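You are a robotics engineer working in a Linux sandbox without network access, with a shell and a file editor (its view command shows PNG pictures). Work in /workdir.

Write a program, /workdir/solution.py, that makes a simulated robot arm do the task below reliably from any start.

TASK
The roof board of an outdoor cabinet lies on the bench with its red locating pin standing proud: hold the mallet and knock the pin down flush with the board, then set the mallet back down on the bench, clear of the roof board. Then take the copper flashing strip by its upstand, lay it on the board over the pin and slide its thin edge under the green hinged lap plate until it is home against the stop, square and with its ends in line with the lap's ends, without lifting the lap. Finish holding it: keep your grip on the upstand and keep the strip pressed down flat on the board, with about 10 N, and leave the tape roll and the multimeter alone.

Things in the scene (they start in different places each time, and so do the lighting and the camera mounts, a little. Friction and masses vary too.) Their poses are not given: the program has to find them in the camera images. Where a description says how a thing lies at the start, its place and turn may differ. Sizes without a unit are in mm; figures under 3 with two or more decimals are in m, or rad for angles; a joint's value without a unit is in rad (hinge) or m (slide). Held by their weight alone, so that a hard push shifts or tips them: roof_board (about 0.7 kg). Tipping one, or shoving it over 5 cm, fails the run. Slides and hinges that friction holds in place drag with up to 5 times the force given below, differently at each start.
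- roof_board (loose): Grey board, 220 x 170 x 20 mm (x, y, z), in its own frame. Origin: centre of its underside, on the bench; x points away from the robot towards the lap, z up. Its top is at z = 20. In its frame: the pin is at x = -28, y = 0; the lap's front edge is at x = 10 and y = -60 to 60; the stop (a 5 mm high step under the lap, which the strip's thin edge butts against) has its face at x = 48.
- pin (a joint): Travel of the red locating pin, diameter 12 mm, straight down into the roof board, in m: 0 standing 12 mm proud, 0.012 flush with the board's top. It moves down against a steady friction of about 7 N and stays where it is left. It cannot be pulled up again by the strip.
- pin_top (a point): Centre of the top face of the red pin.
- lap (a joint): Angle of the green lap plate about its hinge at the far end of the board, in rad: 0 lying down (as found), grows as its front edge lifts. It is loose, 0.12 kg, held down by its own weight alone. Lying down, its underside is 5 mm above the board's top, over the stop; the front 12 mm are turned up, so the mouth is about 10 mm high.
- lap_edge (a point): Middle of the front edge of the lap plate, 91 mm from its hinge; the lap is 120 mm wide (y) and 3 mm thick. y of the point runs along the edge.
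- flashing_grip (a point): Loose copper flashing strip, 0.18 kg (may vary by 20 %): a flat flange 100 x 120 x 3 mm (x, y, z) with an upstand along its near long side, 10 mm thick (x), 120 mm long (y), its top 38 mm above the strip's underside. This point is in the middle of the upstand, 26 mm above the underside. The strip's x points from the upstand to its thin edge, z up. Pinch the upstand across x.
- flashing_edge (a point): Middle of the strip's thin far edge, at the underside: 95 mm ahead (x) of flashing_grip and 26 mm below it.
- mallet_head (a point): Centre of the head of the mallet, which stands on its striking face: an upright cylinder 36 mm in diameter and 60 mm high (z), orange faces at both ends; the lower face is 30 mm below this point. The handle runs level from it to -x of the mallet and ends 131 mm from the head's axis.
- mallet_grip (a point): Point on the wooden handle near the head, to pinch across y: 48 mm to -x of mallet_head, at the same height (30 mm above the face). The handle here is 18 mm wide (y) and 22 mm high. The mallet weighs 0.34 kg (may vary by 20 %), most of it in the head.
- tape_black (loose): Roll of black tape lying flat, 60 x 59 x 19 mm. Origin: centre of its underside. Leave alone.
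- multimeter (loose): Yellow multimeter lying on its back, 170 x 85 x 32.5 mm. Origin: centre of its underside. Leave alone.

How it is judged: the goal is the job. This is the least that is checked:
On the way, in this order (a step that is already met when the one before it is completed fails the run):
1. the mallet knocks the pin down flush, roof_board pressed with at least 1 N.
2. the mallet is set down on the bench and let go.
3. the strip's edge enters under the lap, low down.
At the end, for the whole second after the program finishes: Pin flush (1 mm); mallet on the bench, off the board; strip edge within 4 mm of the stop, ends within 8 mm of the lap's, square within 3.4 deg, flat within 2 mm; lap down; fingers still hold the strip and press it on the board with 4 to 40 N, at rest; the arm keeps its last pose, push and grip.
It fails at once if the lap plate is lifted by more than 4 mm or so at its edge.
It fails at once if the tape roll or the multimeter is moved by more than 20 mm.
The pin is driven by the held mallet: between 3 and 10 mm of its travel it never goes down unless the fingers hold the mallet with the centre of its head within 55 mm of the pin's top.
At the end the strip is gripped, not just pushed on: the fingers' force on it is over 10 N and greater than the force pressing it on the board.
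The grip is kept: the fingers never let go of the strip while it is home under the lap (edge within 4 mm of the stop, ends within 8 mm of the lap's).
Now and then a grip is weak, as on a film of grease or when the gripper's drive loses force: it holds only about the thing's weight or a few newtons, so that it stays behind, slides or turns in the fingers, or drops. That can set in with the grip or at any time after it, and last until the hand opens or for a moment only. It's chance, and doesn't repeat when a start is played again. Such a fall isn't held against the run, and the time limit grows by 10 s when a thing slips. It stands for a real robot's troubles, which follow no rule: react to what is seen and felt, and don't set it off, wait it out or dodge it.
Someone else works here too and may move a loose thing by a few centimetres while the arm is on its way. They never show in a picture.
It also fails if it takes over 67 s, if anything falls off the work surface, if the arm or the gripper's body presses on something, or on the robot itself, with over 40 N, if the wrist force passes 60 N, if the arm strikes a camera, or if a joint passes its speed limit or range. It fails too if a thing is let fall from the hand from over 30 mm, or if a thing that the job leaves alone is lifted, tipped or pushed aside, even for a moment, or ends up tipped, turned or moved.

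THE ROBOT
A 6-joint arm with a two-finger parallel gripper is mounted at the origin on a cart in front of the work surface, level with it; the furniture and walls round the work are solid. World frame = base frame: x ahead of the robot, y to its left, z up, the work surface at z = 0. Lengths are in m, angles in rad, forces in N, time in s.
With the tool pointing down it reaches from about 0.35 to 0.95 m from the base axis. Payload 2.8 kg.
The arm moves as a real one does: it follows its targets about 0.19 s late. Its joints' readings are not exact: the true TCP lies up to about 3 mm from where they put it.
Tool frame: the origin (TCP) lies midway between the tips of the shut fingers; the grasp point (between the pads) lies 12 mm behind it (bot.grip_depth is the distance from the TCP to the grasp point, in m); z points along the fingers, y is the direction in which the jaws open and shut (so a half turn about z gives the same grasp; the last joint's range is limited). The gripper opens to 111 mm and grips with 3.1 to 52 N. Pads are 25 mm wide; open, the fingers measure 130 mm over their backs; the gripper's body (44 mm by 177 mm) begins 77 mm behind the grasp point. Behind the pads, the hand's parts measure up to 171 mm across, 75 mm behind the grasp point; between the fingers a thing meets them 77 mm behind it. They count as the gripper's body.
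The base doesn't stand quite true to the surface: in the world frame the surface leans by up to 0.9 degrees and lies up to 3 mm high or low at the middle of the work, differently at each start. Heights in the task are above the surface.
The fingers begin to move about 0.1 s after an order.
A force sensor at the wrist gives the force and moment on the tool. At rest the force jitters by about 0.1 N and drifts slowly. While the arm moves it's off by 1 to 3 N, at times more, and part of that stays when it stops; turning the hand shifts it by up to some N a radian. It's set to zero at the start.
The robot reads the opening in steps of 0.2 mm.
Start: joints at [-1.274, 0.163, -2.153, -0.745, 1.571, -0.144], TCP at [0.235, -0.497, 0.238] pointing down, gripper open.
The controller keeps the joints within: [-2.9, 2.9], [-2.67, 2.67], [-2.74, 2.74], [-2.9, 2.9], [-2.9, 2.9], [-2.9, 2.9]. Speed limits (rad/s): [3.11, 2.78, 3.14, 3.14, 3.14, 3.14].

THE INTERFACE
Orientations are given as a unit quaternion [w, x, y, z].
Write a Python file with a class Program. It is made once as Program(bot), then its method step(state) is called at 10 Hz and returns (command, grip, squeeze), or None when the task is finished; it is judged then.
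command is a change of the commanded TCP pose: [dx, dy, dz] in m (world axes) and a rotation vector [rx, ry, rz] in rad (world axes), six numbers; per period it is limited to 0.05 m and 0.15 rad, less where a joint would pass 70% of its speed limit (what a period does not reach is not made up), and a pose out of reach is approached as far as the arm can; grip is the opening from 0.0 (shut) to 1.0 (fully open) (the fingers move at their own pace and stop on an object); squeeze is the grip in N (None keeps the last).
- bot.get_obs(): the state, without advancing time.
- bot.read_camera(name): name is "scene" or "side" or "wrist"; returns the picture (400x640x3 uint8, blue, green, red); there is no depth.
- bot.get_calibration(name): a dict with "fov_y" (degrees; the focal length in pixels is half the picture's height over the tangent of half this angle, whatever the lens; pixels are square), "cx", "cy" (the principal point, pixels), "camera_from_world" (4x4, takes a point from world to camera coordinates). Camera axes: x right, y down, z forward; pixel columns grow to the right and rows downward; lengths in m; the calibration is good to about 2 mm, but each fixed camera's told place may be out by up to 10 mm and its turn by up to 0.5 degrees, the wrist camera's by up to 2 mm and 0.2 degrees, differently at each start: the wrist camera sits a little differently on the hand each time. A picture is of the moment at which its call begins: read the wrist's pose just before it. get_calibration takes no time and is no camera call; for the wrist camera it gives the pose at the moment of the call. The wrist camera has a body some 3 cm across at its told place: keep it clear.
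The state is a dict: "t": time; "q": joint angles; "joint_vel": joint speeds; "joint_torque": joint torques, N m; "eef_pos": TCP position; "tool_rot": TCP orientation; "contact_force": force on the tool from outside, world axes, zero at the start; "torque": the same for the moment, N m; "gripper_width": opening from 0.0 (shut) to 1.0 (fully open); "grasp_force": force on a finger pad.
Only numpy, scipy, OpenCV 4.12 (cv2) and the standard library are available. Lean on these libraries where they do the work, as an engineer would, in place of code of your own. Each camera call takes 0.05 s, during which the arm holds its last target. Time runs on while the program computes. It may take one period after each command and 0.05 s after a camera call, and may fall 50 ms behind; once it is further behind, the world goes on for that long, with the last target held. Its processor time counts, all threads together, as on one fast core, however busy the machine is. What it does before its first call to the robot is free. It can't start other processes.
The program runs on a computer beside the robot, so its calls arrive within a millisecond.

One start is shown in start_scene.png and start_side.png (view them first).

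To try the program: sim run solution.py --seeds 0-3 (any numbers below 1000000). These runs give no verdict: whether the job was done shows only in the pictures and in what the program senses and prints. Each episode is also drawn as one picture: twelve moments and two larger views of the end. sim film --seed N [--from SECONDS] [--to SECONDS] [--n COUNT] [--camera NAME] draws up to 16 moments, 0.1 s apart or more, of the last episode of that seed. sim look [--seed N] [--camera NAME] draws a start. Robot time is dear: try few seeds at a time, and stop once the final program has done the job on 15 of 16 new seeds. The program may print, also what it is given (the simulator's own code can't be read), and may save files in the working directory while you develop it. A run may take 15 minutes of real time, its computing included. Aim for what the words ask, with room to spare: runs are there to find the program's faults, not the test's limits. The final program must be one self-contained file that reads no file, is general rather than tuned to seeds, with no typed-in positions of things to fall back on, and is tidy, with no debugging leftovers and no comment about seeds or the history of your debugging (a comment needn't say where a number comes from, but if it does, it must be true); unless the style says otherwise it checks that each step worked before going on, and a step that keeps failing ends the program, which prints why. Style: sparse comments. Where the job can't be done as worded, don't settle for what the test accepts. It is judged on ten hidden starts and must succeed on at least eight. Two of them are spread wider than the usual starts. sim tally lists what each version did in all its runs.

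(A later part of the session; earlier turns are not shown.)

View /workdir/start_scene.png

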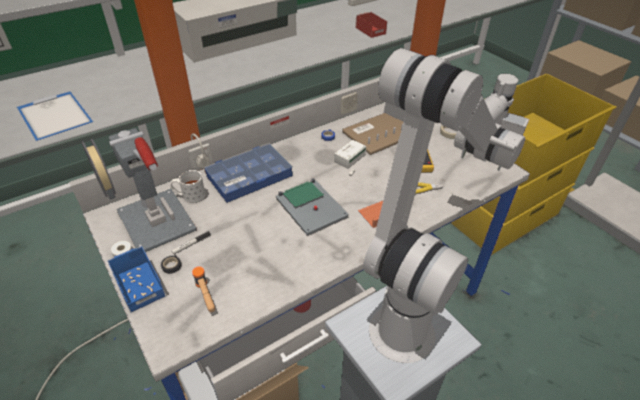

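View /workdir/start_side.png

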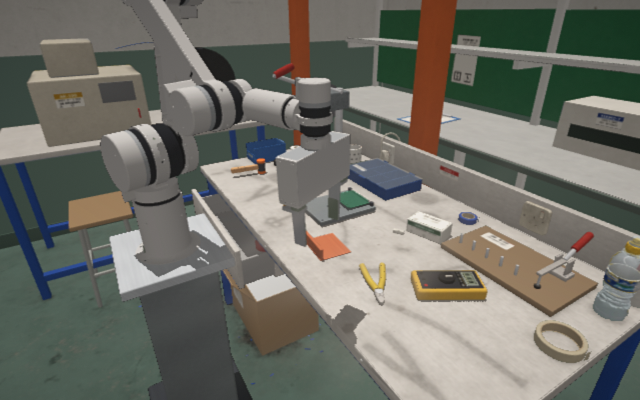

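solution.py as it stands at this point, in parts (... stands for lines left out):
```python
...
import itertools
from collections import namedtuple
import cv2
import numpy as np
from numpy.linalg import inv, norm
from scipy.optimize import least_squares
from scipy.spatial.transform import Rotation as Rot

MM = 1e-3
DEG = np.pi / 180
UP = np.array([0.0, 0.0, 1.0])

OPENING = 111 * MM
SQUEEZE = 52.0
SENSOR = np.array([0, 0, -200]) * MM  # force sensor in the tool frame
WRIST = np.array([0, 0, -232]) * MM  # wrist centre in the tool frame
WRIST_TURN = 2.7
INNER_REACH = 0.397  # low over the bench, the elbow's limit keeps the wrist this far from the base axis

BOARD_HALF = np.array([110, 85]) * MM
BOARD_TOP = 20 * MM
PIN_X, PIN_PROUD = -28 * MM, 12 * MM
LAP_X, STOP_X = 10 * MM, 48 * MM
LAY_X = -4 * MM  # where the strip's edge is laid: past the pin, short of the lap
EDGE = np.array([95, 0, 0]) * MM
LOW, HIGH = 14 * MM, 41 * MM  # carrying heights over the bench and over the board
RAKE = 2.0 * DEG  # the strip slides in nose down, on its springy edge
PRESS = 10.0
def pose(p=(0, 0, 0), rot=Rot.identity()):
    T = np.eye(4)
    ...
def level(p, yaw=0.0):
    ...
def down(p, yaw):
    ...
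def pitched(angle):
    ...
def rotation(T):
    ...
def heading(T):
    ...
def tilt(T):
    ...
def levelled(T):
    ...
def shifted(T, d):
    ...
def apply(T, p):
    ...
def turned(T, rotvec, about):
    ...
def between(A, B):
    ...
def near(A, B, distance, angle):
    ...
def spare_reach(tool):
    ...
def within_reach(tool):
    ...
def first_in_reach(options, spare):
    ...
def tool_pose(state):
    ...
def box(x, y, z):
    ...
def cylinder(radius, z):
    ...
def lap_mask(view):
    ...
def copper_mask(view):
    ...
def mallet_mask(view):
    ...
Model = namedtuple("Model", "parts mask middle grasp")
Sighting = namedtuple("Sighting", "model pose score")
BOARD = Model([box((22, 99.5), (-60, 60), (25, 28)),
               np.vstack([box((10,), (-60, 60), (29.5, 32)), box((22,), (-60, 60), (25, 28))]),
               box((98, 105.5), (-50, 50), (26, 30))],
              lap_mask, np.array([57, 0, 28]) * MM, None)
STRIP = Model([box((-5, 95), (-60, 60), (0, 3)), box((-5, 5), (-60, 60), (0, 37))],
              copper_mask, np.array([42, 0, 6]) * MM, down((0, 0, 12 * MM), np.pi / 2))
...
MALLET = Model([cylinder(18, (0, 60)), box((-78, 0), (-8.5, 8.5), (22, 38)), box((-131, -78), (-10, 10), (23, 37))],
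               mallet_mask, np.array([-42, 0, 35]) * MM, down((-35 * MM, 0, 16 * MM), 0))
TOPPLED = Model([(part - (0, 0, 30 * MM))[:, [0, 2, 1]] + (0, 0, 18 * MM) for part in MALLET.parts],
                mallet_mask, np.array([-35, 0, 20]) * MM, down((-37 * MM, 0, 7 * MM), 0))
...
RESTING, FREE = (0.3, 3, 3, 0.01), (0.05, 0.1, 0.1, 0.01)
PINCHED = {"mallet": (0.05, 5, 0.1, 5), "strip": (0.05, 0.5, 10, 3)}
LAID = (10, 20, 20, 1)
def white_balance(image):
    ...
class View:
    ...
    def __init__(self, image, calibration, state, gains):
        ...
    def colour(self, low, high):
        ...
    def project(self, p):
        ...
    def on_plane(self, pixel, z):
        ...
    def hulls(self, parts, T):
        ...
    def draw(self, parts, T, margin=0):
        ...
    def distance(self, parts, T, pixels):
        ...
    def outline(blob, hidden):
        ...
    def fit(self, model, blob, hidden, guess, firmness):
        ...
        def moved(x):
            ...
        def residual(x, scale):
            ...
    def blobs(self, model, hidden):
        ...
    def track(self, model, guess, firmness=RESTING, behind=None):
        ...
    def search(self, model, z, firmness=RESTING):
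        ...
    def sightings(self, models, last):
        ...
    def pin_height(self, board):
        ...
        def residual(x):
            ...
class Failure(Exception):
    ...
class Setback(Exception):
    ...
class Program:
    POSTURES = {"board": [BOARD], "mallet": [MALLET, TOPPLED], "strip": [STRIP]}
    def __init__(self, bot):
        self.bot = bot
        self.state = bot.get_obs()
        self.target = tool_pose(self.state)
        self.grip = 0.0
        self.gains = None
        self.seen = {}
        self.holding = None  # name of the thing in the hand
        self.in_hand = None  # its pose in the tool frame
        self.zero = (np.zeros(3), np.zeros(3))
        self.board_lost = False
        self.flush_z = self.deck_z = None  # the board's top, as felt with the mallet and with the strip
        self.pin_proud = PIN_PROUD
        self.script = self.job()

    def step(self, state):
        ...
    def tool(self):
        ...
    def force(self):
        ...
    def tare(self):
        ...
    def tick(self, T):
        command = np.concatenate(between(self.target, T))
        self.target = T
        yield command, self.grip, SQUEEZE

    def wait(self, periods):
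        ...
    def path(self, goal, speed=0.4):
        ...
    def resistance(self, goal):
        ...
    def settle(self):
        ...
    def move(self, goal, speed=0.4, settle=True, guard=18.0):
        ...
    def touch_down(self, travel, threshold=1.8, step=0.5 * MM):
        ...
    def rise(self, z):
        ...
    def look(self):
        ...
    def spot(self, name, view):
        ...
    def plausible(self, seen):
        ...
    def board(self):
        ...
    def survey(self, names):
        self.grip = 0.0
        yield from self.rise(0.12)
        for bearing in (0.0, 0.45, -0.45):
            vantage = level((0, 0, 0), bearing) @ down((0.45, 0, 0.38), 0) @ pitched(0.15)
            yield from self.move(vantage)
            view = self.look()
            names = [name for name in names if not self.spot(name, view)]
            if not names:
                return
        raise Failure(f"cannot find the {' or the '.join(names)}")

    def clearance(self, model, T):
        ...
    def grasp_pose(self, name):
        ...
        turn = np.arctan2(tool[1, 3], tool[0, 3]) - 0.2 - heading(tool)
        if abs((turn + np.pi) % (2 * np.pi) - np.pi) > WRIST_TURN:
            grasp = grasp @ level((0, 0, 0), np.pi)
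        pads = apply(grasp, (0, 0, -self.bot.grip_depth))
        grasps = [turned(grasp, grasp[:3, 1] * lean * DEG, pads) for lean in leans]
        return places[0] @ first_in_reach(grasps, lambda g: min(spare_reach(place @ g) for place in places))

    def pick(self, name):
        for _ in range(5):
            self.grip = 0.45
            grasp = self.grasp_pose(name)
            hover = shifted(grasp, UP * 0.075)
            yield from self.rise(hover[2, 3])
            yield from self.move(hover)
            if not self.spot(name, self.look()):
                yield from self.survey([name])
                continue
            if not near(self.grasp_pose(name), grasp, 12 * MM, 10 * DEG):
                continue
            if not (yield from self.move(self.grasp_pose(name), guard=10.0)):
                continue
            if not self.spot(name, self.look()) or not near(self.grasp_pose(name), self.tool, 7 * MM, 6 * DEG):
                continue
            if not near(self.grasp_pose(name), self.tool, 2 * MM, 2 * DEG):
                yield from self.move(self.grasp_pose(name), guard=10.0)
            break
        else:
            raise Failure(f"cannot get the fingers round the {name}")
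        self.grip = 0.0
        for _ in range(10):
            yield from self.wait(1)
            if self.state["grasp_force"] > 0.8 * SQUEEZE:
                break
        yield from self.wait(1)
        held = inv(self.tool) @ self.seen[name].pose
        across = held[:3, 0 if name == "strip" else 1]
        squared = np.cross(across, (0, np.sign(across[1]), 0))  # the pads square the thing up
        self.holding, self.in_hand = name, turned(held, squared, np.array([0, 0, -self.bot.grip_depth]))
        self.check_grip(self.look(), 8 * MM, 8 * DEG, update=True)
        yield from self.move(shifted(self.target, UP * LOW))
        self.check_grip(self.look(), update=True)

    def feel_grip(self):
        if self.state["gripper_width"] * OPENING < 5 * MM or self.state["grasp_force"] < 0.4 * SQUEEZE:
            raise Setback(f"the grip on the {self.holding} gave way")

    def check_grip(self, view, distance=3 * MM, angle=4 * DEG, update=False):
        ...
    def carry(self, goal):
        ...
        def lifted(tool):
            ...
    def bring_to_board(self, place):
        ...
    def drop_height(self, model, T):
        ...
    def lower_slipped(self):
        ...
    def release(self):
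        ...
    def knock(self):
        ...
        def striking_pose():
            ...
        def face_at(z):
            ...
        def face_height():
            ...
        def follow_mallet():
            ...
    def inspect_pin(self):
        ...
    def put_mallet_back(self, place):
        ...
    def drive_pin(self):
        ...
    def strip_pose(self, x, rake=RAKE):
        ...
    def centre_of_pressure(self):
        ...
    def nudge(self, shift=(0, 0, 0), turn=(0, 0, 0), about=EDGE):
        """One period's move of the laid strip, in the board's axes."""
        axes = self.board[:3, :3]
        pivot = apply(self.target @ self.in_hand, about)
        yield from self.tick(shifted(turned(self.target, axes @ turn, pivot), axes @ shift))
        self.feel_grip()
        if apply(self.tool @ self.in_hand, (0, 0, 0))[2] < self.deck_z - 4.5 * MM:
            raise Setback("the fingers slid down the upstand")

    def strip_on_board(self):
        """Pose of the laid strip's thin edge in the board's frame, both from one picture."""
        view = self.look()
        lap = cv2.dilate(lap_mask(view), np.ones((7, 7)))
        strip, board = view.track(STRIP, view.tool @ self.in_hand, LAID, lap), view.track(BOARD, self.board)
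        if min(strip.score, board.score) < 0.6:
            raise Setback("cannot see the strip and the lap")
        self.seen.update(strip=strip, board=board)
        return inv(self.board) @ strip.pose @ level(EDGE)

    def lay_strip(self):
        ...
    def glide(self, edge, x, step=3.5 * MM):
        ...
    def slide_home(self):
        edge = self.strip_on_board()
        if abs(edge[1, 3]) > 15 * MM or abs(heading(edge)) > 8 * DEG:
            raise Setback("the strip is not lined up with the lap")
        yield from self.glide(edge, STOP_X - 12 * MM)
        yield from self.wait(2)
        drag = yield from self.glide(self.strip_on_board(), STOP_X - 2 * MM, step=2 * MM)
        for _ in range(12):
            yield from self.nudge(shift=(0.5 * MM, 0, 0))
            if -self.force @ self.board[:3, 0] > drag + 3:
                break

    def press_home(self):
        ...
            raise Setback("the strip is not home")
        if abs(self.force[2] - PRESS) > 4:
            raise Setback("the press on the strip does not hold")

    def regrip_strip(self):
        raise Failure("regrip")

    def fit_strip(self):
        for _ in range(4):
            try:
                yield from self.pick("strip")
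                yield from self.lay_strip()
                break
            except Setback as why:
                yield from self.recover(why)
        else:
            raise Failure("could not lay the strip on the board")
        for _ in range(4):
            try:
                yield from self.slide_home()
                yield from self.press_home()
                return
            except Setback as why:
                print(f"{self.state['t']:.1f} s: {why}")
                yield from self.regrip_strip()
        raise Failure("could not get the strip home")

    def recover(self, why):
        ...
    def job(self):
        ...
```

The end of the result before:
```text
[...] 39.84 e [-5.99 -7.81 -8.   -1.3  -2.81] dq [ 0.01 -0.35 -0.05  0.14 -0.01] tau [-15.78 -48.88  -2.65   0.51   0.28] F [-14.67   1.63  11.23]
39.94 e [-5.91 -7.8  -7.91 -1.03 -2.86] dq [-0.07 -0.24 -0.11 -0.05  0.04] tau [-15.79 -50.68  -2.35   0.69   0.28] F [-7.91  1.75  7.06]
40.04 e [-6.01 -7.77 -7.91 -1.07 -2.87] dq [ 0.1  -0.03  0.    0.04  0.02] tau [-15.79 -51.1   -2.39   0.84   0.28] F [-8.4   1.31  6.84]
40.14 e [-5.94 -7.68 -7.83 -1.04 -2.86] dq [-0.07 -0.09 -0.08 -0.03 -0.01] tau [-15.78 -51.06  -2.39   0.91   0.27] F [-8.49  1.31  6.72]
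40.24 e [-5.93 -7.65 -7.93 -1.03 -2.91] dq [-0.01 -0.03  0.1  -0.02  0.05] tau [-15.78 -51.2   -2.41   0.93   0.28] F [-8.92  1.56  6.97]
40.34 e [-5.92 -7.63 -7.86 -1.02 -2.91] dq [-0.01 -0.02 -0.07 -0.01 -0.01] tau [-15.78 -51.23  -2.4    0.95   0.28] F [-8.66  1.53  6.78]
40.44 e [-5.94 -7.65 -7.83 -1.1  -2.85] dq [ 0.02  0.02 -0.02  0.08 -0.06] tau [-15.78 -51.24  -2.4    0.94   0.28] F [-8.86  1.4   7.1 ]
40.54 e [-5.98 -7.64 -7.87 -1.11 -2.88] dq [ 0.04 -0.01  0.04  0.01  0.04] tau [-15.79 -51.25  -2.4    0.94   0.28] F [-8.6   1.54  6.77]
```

```bash
cd /workdir; cat > e5.py <<'E'
exec(open('ed.py').read())
rep("SQUEEZE = 52.0\n","FIRM = 52.0\nYIELDING = 26.0  # light enough for the board to pry the pressed strip flat between the pads\n")
rep("        self.grip = 0.0\n        self.gains","        self.grip, self.squeeze = 0.0, FIRM\n        self.gains")
rep("self.grip, SQUEEZE","self.grip, self.squeeze")
rep("0.4 * SQUEEZE","0.45 * self.squeeze")
rep('''        self.grip = 0.0
        for _ in range(10):
            yield from self.wait(1)
            if self.state["grasp_force"] > 0.8 * SQUEEZE:
                break
        yield from self.wait(1)
''','''        yield from self.close(FIRM)
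''')
rep("    def pick(self",'''    def close(self, squeeze):
        self.grip, self.squeeze = 0.0, squeeze
        for _ in range(10):
            yield from self.wait(1)
            if self.state["grasp_force"] > 0.8 * squeeze:
                break
        yield from self.wait(1)

    def pick(self''')
rep('''        if apply(self.tool @ self.in_hand, (0, 0, 0))[2] < self.deck_z - 4.5 * MM:''','''        if self.tool[2, 3] < self.deck_z + 7 * MM:''')
sub("    def strip_on_board","    def fit_strip",'''    def edge_pose(self):
        return inv(self.board) @ self.tool @ self.in_hand @ level(EDGE)

    def sight_edge(self):
        """Pose of the laid strip's thin edge in the board's frame, both taken from one picture."""
        view = self.look()
        lap = cv2.dilate(lap_mask(view), np.ones((7, 7)))
        strip = view.track(STRIP, view.tool @ self.in_hand, LAID, lap)
        board = view.track(BOARD, self.board, LAID)
        if min(strip.score, board.score) < 0.55:
            raise Setback("cannot see the strip and the lap")
        self.seen.update(strip=strip, board=board)
        self.in_hand = inv(view.tool) @ strip.pose
        return inv(self.board) @ strip.pose @ level(EDGE)

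    def lay_strip(self):
        place = yield from self.bring_to_board(lambda: self.strip_pose(LAY_X))
        self.squeeze = YIELDING
        yield from self.move(shifted(place, UP * 2 * MM) @ inv(self.in_hand))
        self.check_grip(self.look())
        if not (yield from self.touch_down(11 * MM)):
            raise Setback("the strip did not meet the board")
        self.deck_z = apply(self.tool @ self.in_hand, EDGE)[2]
        if abs(self.deck_z - self.board[2, 3] - BOARD_TOP) > 4.5 * MM:
            raise Setback("the strip landed on something else")
        # Roll until the edge bears along its length and not on one corner.
        yield from self.wait(2)
        for _ in range(20):
            centre = self.centre_of_pressure()
            if self.force[2] < 3:
                yield from self.nudge(shift=-UP * 0.15 * MM)
            elif abs(centre[1]) > 0.033:
                yield from self.nudge(turn=(np.sign(centre[1]) * 0.1 * DEG, 0, 0), about=centre)
            else:
                break

    def advance(self, distance):
        """One period of sliding the edge forward, steering it on to the lap's centre line."""
        edge = self.edge_pose()
        aimed = inv(self.board) @ self.target @ self.in_hand @ level(EDGE)
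        rake = tilt(self.strip_pose(aimed[0, 3] + distance)) + aimed[2, 0]
        sideways = np.clip(-0.3 * edge[1, 3], -1.2 * MM, 1.2 * MM) * (abs(edge[1, 3]) > 0.5 * MM)
        yield from self.nudge((distance, sideways, 0.2 * MM * (self.force[2] > 12)),
                              (0, np.clip(rake, -0.8 * DEG, 0.8 * DEG), -0.4 * heading(aimed)))
        drag = -self.force @ self.board[:3, 0]
        if drag > 22:
            raise Setback("the strip is jammed")
        return drag

    def slide_home(self):
        drags = []
        for x, step in ((STOP_X - 18 * MM, 2.5 * MM), (STOP_X - 5.5 * MM, 1.3 * MM)):
            edge = self.sight_edge()
            if abs(edge[1, 3]) > 15 * MM or abs(heading(edge)) > 8 * DEG:
                raise Setback("the strip is not lined up with the lap")
            for _ in range(25):
                if self.edge_pose()[0, 3] > x:
                    break
                drags.append((yield from self.advance(step)))
        sliding = np.median(drags[-6:]) if drags else 2.0
        for _ in range(30):
            drag = yield from self.advance(0.35 * MM)
            x = self.edge_pose()[0, 3]
            if x > STOP_X + 2 * MM or (x > STOP_X - 2.5 * MM and drag > sliding + 2):
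                break
        lead = (self.tool[:3, 3] - self.target[:3, 3]) @ self.board[:3, :3]
        yield from self.nudge(shift=(min(lead[0], 0) - 0.5 * MM, 0.5 * lead[1], 0))

    def press_home(self):
        """Come down slowly until heel and edge both bear; the joints stick, so turning back is a last resort."""
        steady = 0
        for _ in range(110):
            force, heel_down = self.force[2], self.centre_of_pressure()[0] < 0.08
            if force > PRESS + 5:
                step, steady = 0.25 * MM, 0
            elif force < PRESS - 1.5 or (not heel_down and force < PRESS + 2):
                high = not heel_down and self.tool[2, 3] > self.deck_z + STRIP.grasp[2, 3] + 2.2 * MM
                step, steady = -(0.25 if high else 0.1) * MM, 0
            else:
                step, steady = 0.0, steady + 1
            if steady > 8:
                break
            yield from self.nudge(shift=UP * step)
        else:
            raise Setback("the press on the strip does not settle")
        edge = self.sight_edge()
        if abs(edge[0, 3] - STOP_X) > 3 * MM or abs(edge[1, 3]) > 5.5 * MM or abs(heading(edge)) > 2.2 * DEG:
            raise Setback("the strip is not home")

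    def regrip_strip(self):
        """Draw the strip back from the stop, still gripped and no higher, then take it afresh."""
        x = min(self.edge_pose()[0, 3], STOP_X - 24 * MM)
        place = self.strip_pose(x)
        for _ in range(3):
            edge = self.edge_pose()
            if edge[0, 3] < STOP_X - 12 * MM:
                break
            rake = max(tilt(place) + edge[2, 0], 0)
            back = turned(self.tool, self.board[:3, 1] * rake, apply(self.tool @ self.in_hand, EDGE))
            yield from self.move(shifted(back, self.board[:3, 0] * (x - edge[0, 3])), speed=0.05, guard=35)
        else:
            raise Failure("cannot draw the strip back from the stop")
        self.grip = 0.25
        yield from self.wait(4)
        yield from self.move(shifted(self.tool, UP * (self.deck_z + STRIP.grasp[2, 3] + 3 * MM - self.tool[2, 3])))
        yield from self.close(YIELDING)

''')
rep("        self.flush_z = self.deck_z","        self.flush_z = self.deck_z")
open('solution.py','w').write(s)
s=open('dev.py').read()
s=s.replace("strip_on_board","sight_edge")
open('dev.py','w').write(s)
E
python3 e5.py;  cat solution.py dev.py > run.py; sim run run.py --seeds 1-2;  for t in r9513 r2750; do sed -n '/lay_strip.touch/,$p' d/$t/log.txt | tail -n +8 | head -n -11| sed 's/fit_strip.//; s/M \[[^]]*\]//; s/rp \[[^]]*\]//' | cut -c1-170 > $t.txt; done; cat r9513.txt
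```

```bash
cd /workdir; cat r2750.txt
```

```text
seed 1: ran (38.9 s)
  peaks (forces smoothed over 0.04 s; joint_speed as a share of its limit): {'wrist_N': 21.29, 'joint_speed': 0.56}
  printed:
    d/r9513
    knocked t 13.4 flush-vision 0.0 force 18.9 proud 0.28
    pin seen 0.00 at 14.9
    Done: pin flush, mallet on the bench, strip home and pressed
    end t 36.4
    edge [48.07 -0.27 16.17] [0.09 1.92 0.07] F [-8.58 -1.53  8.81] -> [-8.52 -1.46  8.82] cop [60.46 -3.41] grasp 26
seed 2: ran (51.41 s, 0.31 s of it while the program computed)
  peaks (forces smoothed over 0.04 s; joint_speed as a share of its limit): {'wrist_N': 19.07, 'joint_speed': 0.54}; upsets: ['mallet was moved 19 mm at 3.8 s']
  printed:
    d/r2750
    7.7 s: the mallet slipped in the fingers
    14.3 s: the mallet slipped in the fingers
    knocked t 28.0 flush-vision -1.1 force 17.4 proud 0.13
    pin seen 0.00 at 29.5
    Done: pin flush, mallet on the bench, strip home and pressed
    end t 48.9
    edge [47.12 -0.21 16.03] [0.13 2.23 0.34] F [ 1.47 -0.21 13.69] -> [ 1.46 -0.1  13.44] cop [42.33 -7.02] grasp 27
seed 1 drawn, picture: /workdir/pics/film_17_1.png
seed 2 drawn, picture: /workdir/pics/film_17_2.png
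2 run
28.30 lay_strip/touch_down cmd [371.73  39.6   39.12] err [ 0.24 -0.33  2.01] F [ 0.39  0.15 -0.15]  g 26 9.9 cop [-5.   -8.01]  [0.1  6.17]
28.40 lay_strip/touch_down cmd [371.73  39.6   38.62] err [ 0.32 -0.36  2.07] F [0.25 0.07 0.63]  g 26 9.9 cop [ -5.   -11.69]  [0.1  6.16]
28.50 lay_strip/touch_down cmd [371.73  39.6   38.12] err [ 0.34 -0.34  2.12] F [0.49 0.32 1.29]  g 26 9.9 cop [ -5.   -29.92]  [0.1  6.15]
28.60 lay_strip cmd [371.73  39.6   38.12] err [ 0.43 -0.36  1.7 ] F [-0.33 -0.21  2.96]  g 26 9.9 cop [69.98 10.14]  [0.09 6.13]
28.70 lay_strip cmd [371.73  39.6   38.12] err [ 0.45 -0.36  1.25] F [-0.67 -0.23  3.61]  g 26 9.9 cop [94.04  1.51]  [0.09 6.12]
   EDGE [-3.07 -0.57 18.13] [0.13 6.12 0.3 ] 0.98
28.80 slide_home/advance/nudge cmd [373.96  40.38  37.36] err [-1.86 -1.15  1.63] F [-0.6  -0.04  4.46]  g 26 9.9 cop [ 87.12 -11.12]  [0.13 6.12]
28.95 slide_home/advance/nudge cmd [376.16  41.08  36.37] err [-3.96 -1.82  2.55] F [-0.89  0.34  4.15]  g 26 9.9 cop [ 88.89 -15.34]  [0.13 6.09]
29.05 slide_home/advance/nudge cmd [378.36  41.84  35.38] err [-4.93 -2.74  3.69] F [0.02 0.54 2.63]  g 26 9.9 cop [ 41.56 -12.37]  [0.05 5.82]
29.15 slide_home/advance/nudge cmd [380.57  42.59  34.39] err [-5.36 -3.14  3.86] F [-0.56  0.4   3.34]  g 26 9.9 cop [ 78.45 -25.32]  [0.05 5.39]
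29.25 slide_home/advance/nudge cmd [382.83  43.36  33.57] err [-5.71 -3.36  3.24] F [-1.46  0.41  4.07]  g 26 9.9 cop [ 95.   -32.94]  [0.08 4.9 ]
29.35 slide_home/advance/nudge cmd [385.06  44.11  32.57] err [-5.92 -3.57  2.84] F [-1.04 -0.1   4.81]  g 26 9.9 cop [90.89 -4.89]  [0.11 4.38]
29.45 slide_home/advance/nudge cmd [387.3   44.86  31.58] err [-6.25 -3.84  2.78] F [-0.87  0.15  4.89]  g 26 9.9 cop [ 75.1  -13.34]  [0.13 3.87]
29.55 slide_home/advance/nudge cmd [389.64  45.66  31.25] err [-6.39 -4.21  2.46] F [-0.67  0.36  4.35]  g 26 9.9 cop [ 71.67 -27.92]  [0.13 3.28]
29.65 slide_home/advance/nudge cmd [392.05  46.39  31.25] err [-6.86 -4.23  1.5 ] F [-1.15 -0.48  4.32]  g 26 9.9 cop [88.98 -5.81]  [0.13 2.74]
29.75 slide_home/advance/nudge cmd [394.51  46.84  31.25] err [-7.26 -3.33  0.19] F [-1.78 -0.76  8.41]  g 26 10.2 cop [51.09  0.56]  [0.15 2.42]
29.85 slide_home/advance/nudge cmd [397.03  47.    31.25] err [-7.02 -2.26  0.12] F [-0.31 -0.09  4.28]  g 26 9.9 cop [49.63 -3.98]  [0.13 2.15]
29.95 slide_home/advance/nudge cmd [399.55  47.1   31.25] err [-5.95 -1.57  0.75] F [0.47 0.21 2.82]  g 26 9.9 cop [ 6.98 -1.83]  [0.06 1.8 ]
30.05 slide_home/advance/nudge cmd [402.09  47.09  31.25] err [-7.04 -0.97 -0.63] F [-2.28 -0.34  8.53]  g 26 9.9 cop [53.76 -3.04]  [0.12 2.01]
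30.15 slide_home/advance/nudge cmd [404.63  47.1   31.25] err [-7.26 -0.66 -0.69] F [-1.34  0.15  4.7 ]  g 26 9.9 cop [ 93.28 -10.51]  [0.13 2.04]
30.25 slide_home/advance/nudge cmd [407.15  47.22  31.25] err [-7.22 -0.68 -0.4 ] F [-1.12  0.69  4.32]  g 26 9.9 cop [ 79.82 -37.24]  [0.12 2.05]
30.35 slide_home/advance/nudge cmd [409.65  47.46  31.25] err [-7.01 -0.85  0.1 ] F [-0.11  0.05  3.15]  g 26 9.9 cop [26.64  9.4 ]  [0.12 2.01]
   EDGE [31.86  0.18 17.64] [ 0.1   2.01 -0.02] 0.82
30.45 slide_home/advance/nudge cmd [410.93  47.68  31.25] err [-5.71 -1.    0.33] F [0.09 0.39 1.94]  g 26 9.9 cop [ -1.94 -15.35]  [0.1  2.01]
30.60 slide_home/advance/nudge cmd [412.21  47.91  31.25] err [-3.63 -0.88  0.5 ] F [0.3  0.34 0.85]  g 26 9.9 cop [ -5.   -37.89]  [0.13 1.99]
30.70 slide_home/advance/nudge cmd [413.49  48.14  31.25] err [-3.58 -0.93  0.49] F [-0.47  0.4   0.75]  g 26 9.9 cop [ 31.8  -58.68]  [0.13 2.  ]
30.80 slide_home/advance/nudge cmd [414.77  48.36  31.25] err [-3.55 -0.95  0.47] F [-0.4  -0.08  1.53]  g 26 9.9 cop [23.49 -0.09]  [0.14 2.01]
30.90 slide_home/advance/nudge cmd [416.05  48.59  31.25] err [-3.53 -0.95  0.47] F [-0.27 -0.05  1.01]  g 26 9.9 cop [  9.26 -12.3 ]  [0.13 2.01]
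31.00 slide_home/advance/nudge cmd [417.33  48.82  31.25] err [-3.53 -0.98  0.51] F [-0.03 -0.23  0.53]  g 26 9.9 cop [-5.   27.27]  [0.13 2.  ]
31.10 slide_home/advance/nudge cmd [418.61  49.05  31.25] err [-3.5  -1.    0.53] F [ 0.3   0.17 -0.16]  g 26 9.9 cop [ -5.  -10.4]  [0.13 2.  ]
31.20 slide_home/advance/nudge cmd [418.95  49.11  31.25] err [-2.56 -0.84  0.52] F [-0.09  0.76  0.26]  g 26 9.9 cop [ -5. -60.]  [0.13 2.  ]
31.30 slide_home/advance/nudge cmd [419.3   49.17  31.25] err [-1.64 -0.66  0.58] F [-0.08  0.14  0.1 ]  g 26 9.9 cop [ -5.   -12.38]  [0.13 1.99]
31.40 slide_home/advance/nudge cmd [419.64  49.23  31.25] err [-1.05 -0.58  0.63] F [-0.36  0.01  0.2 ]  g 26 9.9 cop [-5.   -8.17]  [0.12 1.98]
31.50 slide_home/advance/nudge cmd [419.99  49.29  31.25] err [-0.95 -0.56  0.6 ] F [-0.49 -0.02  0.31]  g 26 9.9 cop [  1.76 -12.16]  [0.12 1.99]
31.60 slide_home/advance/nudge cmd [420.33  49.36  31.25] err [-0.92 -0.56  0.58] F [-0.44 -0.03 -0.22]  g 26 9.9 cop [ 2.93 -6.91]  [0.12 2.  ]
31.70 slide_home/advance/nudge cmd [420.68  49.42  31.25] err [-0.91 -0.57  0.55] F [-0.71 -0.11  0.15]  g 26 9.9 cop [31.35 -0.4 ]  [0.12 2.  ]
31.80 slide_home/advance/nudge cmd [421.02  49.48  31.25] err [-0.89 -0.56  0.56] F [-0.51  0.16 -0.08]  g 26 9.9 cop [  8.75 -22.84]  [0.12 2.  ]
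31.90 slide_home/advance/nudge cmd [421.36  49.54  31.25] err [-0.84 -0.57  0.61] F [-0.49 -0.06 -0.25]  g 26 9.9 cop [-0.13 -0.43]  [0.12 1.99]
32.00 slide_home/advance/nudge cmd [421.71  49.6   31.25] err [-0.82 -0.57  0.63] F [-0.41  0.16 -0.03]  g 26 9.9 cop [ -5.  -19.6]  [0.12 1.99]
32.10 slide_home/advance/nudge cmd [422.05  49.66  31.25] err [-0.84 -0.59  0.61] F [-0.49  0.24 -0.43]  g 26 9.9 cop [  1.51 -34.58]  [0.12 1.99]
32.20 slide_home/advance/nudge cmd [422.4   49.73  31.25] err [-0.86 -0.57  0.61] F [-0.83  0.1   0.01]  g 26 9.9 cop [  0.86 -17.5 ]  [0.12 1.99]
32.30 slide_home/nudge cmd [421.06  49.31  31.25] err [ 0.52 -0.08  0.46] F [-3.31 -0.67  1.02]  g 26 9.9 cop [ 48.17 -14.31]  [0.12 2.03]
32.40 press_home/nudge cmd [421.06  49.31  31.15] err [ 0.52 -0.07  0.48] F [-5.52 -1.48  2.3 ]  g 26 9.9 cop [ 80.15 -15.63]  [0.13 2.06]
32.50 press_home/nudge cmd [421.06  49.31  31.05] err [ 0.51 -0.1   0.6 ] F [-5.62 -1.43  2.29]  g 26 9.9 cop [ 87.06 -15.49]  [0.12 2.06]
32.60 press_home/nudge cmd [421.06  49.31  30.95] err [ 0.51 -0.06  0.7 ] F [-5.6  -1.41  2.25]  g 26 9.9 cop [ 80.81 -22.52]  [0.13 2.06]
32.70 press_home/nudge cmd [421.06  49.31  30.85] err [ 0.52 -0.05  0.8 ] F [-5.73 -1.3   2.54]  g 26 9.9 cop [ 86.11 -21.06]  [0.13 2.06]
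32.80 press_home/nudge cmd [421.06  49.31  30.75] err [ 0.52 -0.1   0.91] F [-5.66 -1.32  2.51]  g 26 9.9 cop [ 77.6  -29.66]  [0.13 2.06]
32.90 press_home/nudge cmd [421.06  49.31  30.65] err [ 0.53 -0.07  1.  ] F [-5.65 -1.19  2.29]  g 26 9.9 cop [ 79.66 -36.32]  [0.12 2.06]
33.00 press_home/nudge cmd [421.06  49.31  30.55] err [ 0.51 -0.09  1.1 ] F [-5.69 -1.43  2.56]  g 26 9.9 cop [ 88.84 -22.35]  [0.13 2.06]
33.10 press_home/nudge cmd [421.06  49.31  30.45] err [ 0.54 -0.09  1.22] F [-5.71 -1.22  2.41]  g 26 9.9 cop [ 79.22 -33.25]  [0.12 2.06]
33.20 press_home/nudge cmd [421.06  49.31  30.35] err [ 0.48 -0.07  1.28] F [-5.61 -1.54  2.55]  g 26 9.9 cop [ 80.67 -10.99]  [0.13 2.07]
33.30 press_home/nudge cmd [421.06  49.31  30.25] err [ 0.52 -0.09  1.4 ] F [-5.56 -1.23  2.48]  g 26 9.9 cop [ 73.75 -34.57]  [0.13 2.06]
33.40 press_home/nudge cmd [421.06  49.31  30.15] err [ 0.52 -0.09  1.49] F [-5.9  -1.36  2.57]  g 26 9.9 cop [ 95.   -29.06]  [0.13 2.06]
33.50 press_home/nudge cmd [421.06  49.31  30.05] err [ 0.55 -0.1   1.62] F [-5.51 -1.37  2.58]  g 26 9.9 cop [ 59.12 -22.86]  [0.12 2.06]
33.60 press_home/nudge cmd [421.06  49.31  29.95] err [ 0.54 -0.09  1.71] F [-5.74 -1.41  2.44]  g 26 9.9 cop [ 87.83 -18.79]  [0.13 2.06]
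33.70 press_home/nudge cmd [421.06  49.31  29.85] err [ 0.56 -0.08  1.83] F [-5.79 -1.26  2.44]  g 26 9.9 cop [ 88.7 -33.2]  [0.13 2.05]
33.80 press_home/nudge cmd [421.06  49.31  29.75] err [ 0.57 -0.08  1.92] F [-5.49 -1.38  2.57]  g 26 9.9 cop [65.38 -5.93]  [0.12 2.05]
33.90 press_home/nudge cmd [421.06  49.31  29.65] err [ 0.51 -0.06  1.97] F [-5.62 -1.31  2.54]  g 26 9.9 cop [ 73.02 -25.36]  [0.13 2.06]
34.00 press_home/nudge cmd [421.06  49.31  29.55] err [ 0.54 -0.08  2.1 ] F [-5.55 -1.34  2.54]  g 26 9.9 cop [ 68.42 -21.1 ]  [0.12 2.06]
34.10 press_home/nudge cmd [421.06  49.31  29.45] err [ 0.54 -0.09  2.2 ] F [-5.8  -1.22  2.37]  g 26 9.9 cop [ 95.   -45.16]  [0.12 2.06]
34.20 press_home/nudge cmd [421.06  49.31  29.35] err [ 0.53 -0.08  2.31] F [-5.81 -1.41  2.31]  g 26 9.9 cop [ 95.   -16.35]  [0.13 2.06]
34.30 press_home/nudge cmd [421.06  49.31  29.25] err [ 0.51 -0.07  2.39] F [-5.86 -1.43  2.46]  g 26 9.9 cop [ 95.   -15.87]  [0.13 2.06]
34.40 press_home/nudge cmd [421.06  49.31  29.15] err [ 0.55 -0.1   2.51] F [-5.6  -1.44  2.13]  g 26 9.9 cop [ 83.05 -13.33]  [0.12 2.06]
34.50 press_home/nudge cmd [421.06  49.31  29.05] err [ 0.86 -0.08  2.87] F [-3.73 -0.17 -0.04]  g 26 9.9 cop [ -5.   -16.72]  [0.11 1.98]
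34.60 press_home/nudge cmd [421.06  49.31  28.95] err [ 1.17 -0.11  2.73] F [-4.86 -0.33  1.2 ]  g 26 9.9 cop [ 21.09 -12.17]  [0.09 1.89]
34.70 press_home/nudge cmd [421.06  49.31  28.85] err [ 1.02 -0.11  1.97] F [-5.52 -1.51  4.76]  g 26 9.9 cop [81.88  7.5 ]  [0.09 1.91]
34.80 press_home/nudge cmd [421.06  49.31  28.75] err [ 0.94 -0.11  1.68] F [-5.42 -1.99  5.17]  g 26 9.9 cop [79.32 12.95]  [0.09 1.92]
34.90 press_home/nudge cmd [421.06  49.31  28.65] err [ 0.89 -0.1   1.68] F [-5.76 -1.95  5.28]  g 26 9.9 cop [76.81  0.04]  [0.09 1.92]
35.00 press_home/nudge cmd [421.06  49.31  28.55] err [ 0.89 -0.13  1.72] F [-6.08 -2.36  5.63]  g 26 9.9 cop [77.68 13.63]  [0.09 1.92]
35.10 press_home/nudge cmd [421.06  49.31  28.45] err [ 0.86 -0.13  1.7 ] F [-6.27 -2.14  5.82]  g 26 9.9 cop [78.33 -0.02]  [0.09 1.92]
35.20 press_home/nudge cmd [421.06  49.31  28.35] err [ 0.85 -0.11  1.7 ] F [-6.35 -2.34  5.79]  g 26 9.9 cop [80.26  5.55]  [0.09 1.92]
35.30 press_home/nudge cmd [421.06  49.31  28.25] err [ 0.84 -0.11  1.71] F [-6.53 -2.2   5.91]  g 26 9.9 cop [78.47 -5.13]  [0.09 1.92]
35.40 press_home/nudge cmd [421.06  49.31  28.15] err [ 0.8  -0.1   1.71] F [-6.7  -2.34  5.95]  g 26 9.9 cop [79.18 -0.64]  [0.09 1.93]
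35.50 press_home/nudge cmd [421.06  49.31  28.05] err [ 0.8  -0.12  1.72] F [-7.8  -2.87  7.77]  g 26 9.9 cop [64.89  9.52]  [0.08 1.93]
35.60 press_home/nudge cmd [421.06  49.31  28.05] err [ 0.81 -0.14  1.66] F [-8.58 -2.14  8.76]  g 26 9.9 cop [56.06  1.6 ]  [0.09 1.92]
35.70 press_home/nudge cmd [421.06  49.31  28.05] err [ 0.8  -0.12  1.57] F [-8.47 -1.79  8.79]  g 26 9.9 cop [57.8   0.38]  [0.09 1.92]
35.80 press_home/nudge cmd [421.06  49.31  28.05] err [ 0.8  -0.12  1.51] F [-8.3  -1.38  8.57]  g 26 9.9 cop [61.37 -8.48]  [0.09 1.92]
35.90 press_home/nudge cmd [421.06  49.31  28.05] err [ 0.82 -0.09  1.51] F [-8.37 -1.36  8.84]  g 26 9.9 cop [58.   -7.31]  [0.09 1.91]
36.00 press_home/nudge cmd [421.06  49.31  28.05] err [ 0.79 -0.1   1.48] F [-8.39 -1.55  8.69]  g 26 9.9 cop [56.4  -2.29]  [0.09 1.92]
36.10 press_home/nudge cmd [421.06  49.31  28.05] err [ 0.81 -0.08  1.5 ] F [-8.52 -1.38  8.89]  g 26 9.9 cop [56.55 -6.21]  [0.09 1.91]
36.20 press_home/nudge cmd [421.06  49.31  28.05] err [ 0.82 -0.07  1.51] F [-8.7  -1.55  8.71]  g 26 9.9 cop [63.9  -3.05]  [0.09 1.91]
36.30 press_home/nudge cmd [421.06  49.31  28.05] err [ 0.81 -0.1   1.51] F [-8.76 -1.38  8.77]  g 26 9.9 cop [64.   -9.07]  [0.09 1.91]
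   EDGE [48.19 -0.29 15.95] [0.09 1.92 0.01] 0.87
36.40  cmd [421.06  49.31  28.05] err [ 0.76 -0.08  1.49] F [-8.58 -1.53  8.81]  g 26 9.9 cop [58.78 -4.74]  [0.09 1.92]
36.55  cmd [421.06  49.31  28.05] err [ 0.79 -0.1   1.51] F [-8.67 -1.52  8.78]  g 26 9.9 cop [61.27 -3.27]  [0.09 1.92]
```

```text
43.51 lay_strip/touch_down cmd [466.83  21.92  33.15] err [ 0.08 -0.01  2.03] F [ 0.55 -0.02  0.39]  g 26 9.9 cop [ -5.   -17.06]  [0.08 1.99]
43.61 lay_strip/touch_down cmd [466.83  21.92  32.65] err [ 0.15 -0.02  2.09] F [0.47 0.07 1.41]  g 26 9.9 cop [ -5.   -45.53]  [0.08 1.97]
43.71 lay_strip cmd [466.83  21.92  32.65] err [ 0.43 -0.07  1.81] F [-0.14  0.26  3.24]  g 26 9.9 cop [ 56.48 -44.48]  [0.08 1.92]
43.81 lay_strip cmd [466.83  21.92  32.65] err [ 0.59 -0.07  1.47] F [0.03 0.26 4.87]  g 26 9.9 cop [ 45.01 -31.46]  [0.09 1.89]
   EDGE [-3.04 -0.18 18.93] [0.1  1.88 0.23] 0.97
43.91 slide_home/advance/nudge cmd [469.32  21.63  32.69] err [-1.95  0.22  1.07] F [-0.39  0.12  5.68]  g 26 9.9 cop [ 63.8  -17.49]  [0.1  1.88]
44.06 slide_home/advance/nudge cmd [471.8   21.28  32.69] err [-4.48  0.58  0.94] F [-0.74  0.16  6.1 ]  g 26 9.9 cop [ 75.76 -11.74]  [0.09 1.89]
44.16 slide_home/advance/nudge cmd [474.27  20.9   32.69] err [-4.97  0.72  1.6 ] F [ 0.12 -0.46  1.11]  g 26 9.9 cop [11.17 -1.72]  [0.1 1.7]
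44.26 slide_home/advance/nudge cmd [476.74  20.5   32.69] err [-5.24  0.83  1.69] F [0.08 0.26 0.55]  g 26 9.9 cop [ -0.68 -49.81]  [0.1  1.66]
44.36 slide_home/advance/nudge cmd [479.2   20.1   32.69] err [-5.68  0.97  1.33] F [-0.53  0.11  3.89]  g 26 9.9 cop [ 75.7  -26.24]  [0.1  1.75]
44.46 slide_home/advance/nudge cmd [481.67  19.68  32.69] err [-5.93  1.09  1.07] F [-1.13 -0.04  5.51]  g 26 9.9 cop [88.26 -7.82]  [0.09 1.82]
44.56 slide_home/advance/nudge cmd [484.13  19.26  32.69] err [-6.18  1.27  0.87] F [-1.65 -0.24  5.35]  g 26 9.9 cop [95.    4.53]  [0.09 1.87]
44.66 slide_home/advance/nudge cmd [486.6   18.84  32.69] err [-6.36  1.41  0.74] F [-1.24  0.52  5.98]  g 26 9.9 cop [ 94.68 -25.15]  [0.09 1.92]
44.76 slide_home/advance/nudge cmd [489.06  18.42  32.69] err [-6.51  1.39  0.66] F [-0.7   0.49  6.95]  g 26 9.9 cop [ 67.13 -16.66]  [0.09 1.95]
44.86 slide_home/advance/nudge cmd [491.52  18.    32.69] err [-6.55  0.94  0.67] F [-1.47  0.35  6.46]  g 26 9.9 cop [95.   -9.77]  [0.09 1.96]
44.96 slide_home/advance/nudge cmd [494.02  17.78  32.69] err [-6.56  0.51  0.73] F [-1.46 -0.36  5.93]  g 26 9.9 cop [95.   10.26]  [0.09 1.96]
45.06 slide_home/advance/nudge cmd [496.53  17.59  32.69] err [-6.63  0.23  0.81] F [-0.84 -0.09  5.99]  g 26 9.9 cop [76.81 -4.91]  [0.09 1.96]
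45.16 slide_home/advance/nudge cmd [499.03  17.38  32.69] err [-6.61  0.06  0.96] F [-0.97  0.52  5.88]  g 26 9.9 cop [ 84.91 -27.96]  [0.09 1.95]
45.26 slide_home/advance/nudge cmd [501.52  17.14  32.69] err [-6.52 -0.03  1.16] F [-1.82 -0.71  5.56]  g 26 9.9 cop [95.   24.03]  [0.09 1.93]
45.36 slide_home/advance/nudge cmd [503.99  16.72  32.69] err [-6.44  0.09  1.26] F [-0.87  0.64  5.01]  g 26 9.9 cop [ 88.45 -39.11]  [0.08 1.92]
45.46 slide_home/advance/nudge cmd [506.45  16.29  32.69] err [-6.51  0.3   0.91] F [-0.93  0.52  5.95]  g 26 9.9 cop [ 79.79 -36.37]  [0.11 1.95]
   EDGE [32.05 -0.58 18.45] [ 0.11  1.97 -0.38] 0.95
45.56 slide_home/advance/nudge cmd [507.72  16.01  32.69] err [-5.38  0.32  0.69] F [-0.72 -0.58  6.2 ]  g 26 9.9 cop [68.57  8.29]  [0.11 1.97]
45.71 slide_home/advance/nudge cmd [508.98  15.65  32.69] err [-3.42  0.27  0.68] F [-0.99 -0.21  6.61]  g 26 9.9 cop [78.91 -0.6 ]  [0.1  1.97]
45.81 slide_home/advance/nudge cmd [510.25  15.35  32.69] err [-3.37  0.39  0.64] F [-1.5   0.51  6.36]  g 26 9.9 cop [ 95.   -23.57]  [0.11 1.98]
45.91 slide_home/advance/nudge cmd [511.52  15.08  32.69] err [-3.4   0.49  0.66] F [-1.66 -0.68  6.14]  g 26 9.9 cop [95.    8.62]  [0.11 1.99]
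46.01 slide_home/advance/nudge cmd [512.8   14.83  32.69] err [-3.38  0.57  0.66] F [-0.91 -0.35  6.14]  g 26 9.9 cop [80.12 -4.43]  [0.11 1.99]
46.11 slide_home/advance/nudge cmd [514.07  14.59  32.69] err [-3.39  0.65  0.65] F [-1.3  -0.41  6.45]  g 26 9.9 cop [90.64  0.17]  [0.12 1.99]
46.21 slide_home/advance/nudge cmd [515.35  14.36  32.69] err [-3.44  0.71  0.61] F [-0.63  0.25  6.39]  g 26 9.9 cop [ 69.75 -26.38]  [0.12 1.99]
46.31 slide_home/advance/nudge cmd [515.7   14.3   32.69] err [-2.44  0.61  0.64] F [-1.01  0.01  5.77]  g 26 9.9 cop [ 87.52 -19.9 ]  [0.12 1.99]
46.41 slide_home/advance/nudge cmd [516.01  14.05  32.69] err [-1.54  0.71  0.63] F [-1.34  0.44  6.6 ]  g 26 9.9 cop [ 92.83 -25.28]  [0.12 1.99]
46.51 slide_home/advance/nudge cmd [516.32  13.78  32.69] err [-1.04  0.9   0.6 ] F [-1.27  0.23  6.3 ]  g 26 9.9 cop [ 93.66 -16.51]  [0.12 1.99]
46.61 slide_home/advance/nudge cmd [516.66  13.72  32.69] err [-0.83  0.38  0.64] F [-0.74  0.6   6.02]  g 26 9.9 cop [88.74 -8.48]  [0.13 1.99]
46.71 slide_home/advance/nudge cmd [517.01  13.66  32.69] err [-0.85  0.    0.59] F [-0.81  0.77  6.32]  g 26 9.9 cop [ 87.68 -17.85]  [0.12 2.  ]
46.81 slide_home/advance/nudge cmd [517.35  13.6   32.69] err [-0.83 -0.15  0.63] F [-1.1   0.51  6.28]  g 26 9.9 cop [ 94.4  -14.65]  [0.12 1.99]
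46.91 slide_home/advance/nudge cmd [517.7   13.54  32.69] err [-0.83 -0.21  0.61] F [-0.97  0.12  6.36]  g 26 9.9 cop [ 84.52 -13.05]  [0.12 1.99]
47.01 slide_home/advance/nudge cmd [518.04  13.48  32.69] err [-0.86 -0.13  0.6 ] F [-0.64  0.22  6.35]  g 26 9.9 cop [ 71.24 -18.78]  [0.12 2.  ]
47.11 slide_home/advance/nudge cmd [518.39  13.42  32.69] err [-0.86 -0.16  0.6 ] F [-1.06  0.29  6.06]  g 26 9.9 cop [ 89.65 -22.82]  [0.12 2.  ]
47.21 slide_home/nudge cmd [517.19  13.5   32.69] err [ 0.47 -0.21  0.46] F [-3.11  1.44  6.65]  g 26 9.9 cop [ 95.   -22.99]  [0.13 2.03]
47.31 press_home/nudge cmd [517.19  13.5   32.44] err [ 0.42 -0.2   0.55] F [-3.68  1.98  7.38]  g 26 9.9 cop [ 82.06 -19.29]  [0.13 2.07]
47.41 press_home/nudge cmd [517.19  13.5   32.19] err [ 0.45 -0.22  0.79] F [-4.    1.66  7.46]  g 26 9.9 cop [87.96 -9.03]  [0.13 2.07]
47.51 press_home/nudge cmd [517.19  13.5   31.94] err [ 0.43 -0.21  1.03] F [-3.97  1.79  7.57]  g 26 9.9 cop [ 87.64 -12.61]  [0.12 2.07]
47.61 press_home/nudge cmd [517.19  13.5   31.69] err [ 0.44 -0.2   1.3 ] F [-4.08  1.82  7.97]  g 26 9.9 cop [ 86.91 -11.81]  [0.13 2.07]
47.71 press_home/nudge cmd [517.19  13.5   31.59] err [ 0.29 -0.24  0.93] F [0.56 0.24 7.49]  g 27 10.2 cop [78.   -9.68]  [0.12 2.11]
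47.81 press_home/nudge cmd [517.19  13.5   31.49] err [ 0.02 -0.2   0.52] F [ 1.76 -0.85  7.41]  g 27 10.2 cop [85.24  0.97]  [0.12 2.17]
47.91 press_home/nudge cmd [517.19  13.5   31.39] err [-0.12 -0.18  0.29] F [ 1.76 -0.1   7.24]  g 27 10.2 cop [ 85.79 -17.57]  [0.11 2.2 ]
48.01 press_home/nudge cmd [517.19  13.5   31.29] err [-0.25 -0.15  0.19] F [ 1.97 -0.34  7.86]  g 27 10.2 cop [75.05 -5.87]  [0.12 2.23]
48.11 press_home/nudge cmd [517.19  13.5   31.29] err [-0.23 -0.17  0.16] F [ 2.66 -0.33  9.72]  g 27 10.2 cop [50.66 -5.77]  [0.12 2.22]
48.21 press_home/nudge cmd [517.19  13.5   31.29] err [-0.26 -0.19  0.09] F [ 1.59 -0.11 12.79]  g 27 10.2 cop [43.91 -6.13]  [0.11 2.23]
48.31 press_home/nudge cmd [517.19  13.5   31.29] err [-0.26 -0.15  0.07] F [ 1.64 -0.2  13.31]  g 27 10.2 cop [40.09 -4.1 ]  [0.12 2.23]
48.41 press_home/nudge cmd [517.19  13.5   31.29] err [-0.27 -0.16  0.07] F [ 1.57 -0.18 13.5 ]  g 27 10.2 cop [38.93 -4.84]  [0.11 2.23]
48.51 press_home/nudge cmd [517.19  13.5   31.29] err [-0.23 -0.15  0.11] F [ 1.58 -0.27 13.65]  g 27 10.2 cop [38.36 -3.4 ]  [0.12 2.23]
48.61 press_home/nudge cmd [517.19  13.5   31.29] err [-0.29 -0.15  0.07] F [ 1.6  -0.06 13.3 ]  g 27 10.2 cop [40.2  -7.02]  [0.12 2.23]
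48.71 press_home/nudge cmd [517.19  13.5   31.29] err [-0.22 -0.18  0.12] F [ 1.45 -0.23 13.59]  g 27 10.2 cop [41.33 -3.19]  [0.11 2.22]
48.81 press_home/nudge cmd [517.19  13.5   31.29] err [-0.28 -0.13  0.05] F [ 1.54 -0.13 13.58]  g 27 10.2 cop [42.11 -4.75]  [0.12 2.24]
   EDGE [47.08 -0.26 16.03] [0.13 2.23 0.28] 0.95
48.91  cmd [517.19  13.5   31.29] err [-0.24 -0.16  0.1 ] F [ 1.47 -0.21 13.69]  g 27 10.2 cop [40.85 -4.38]  [0.13 2.23]
49.06  cmd [517.19  13.5   31.29] err [-0.28 -0.14  0.07] F [ 1.67 -0.27 13.53]  g 27 10.2 cop [38.19 -2.78]  [0.13 2.23]
```

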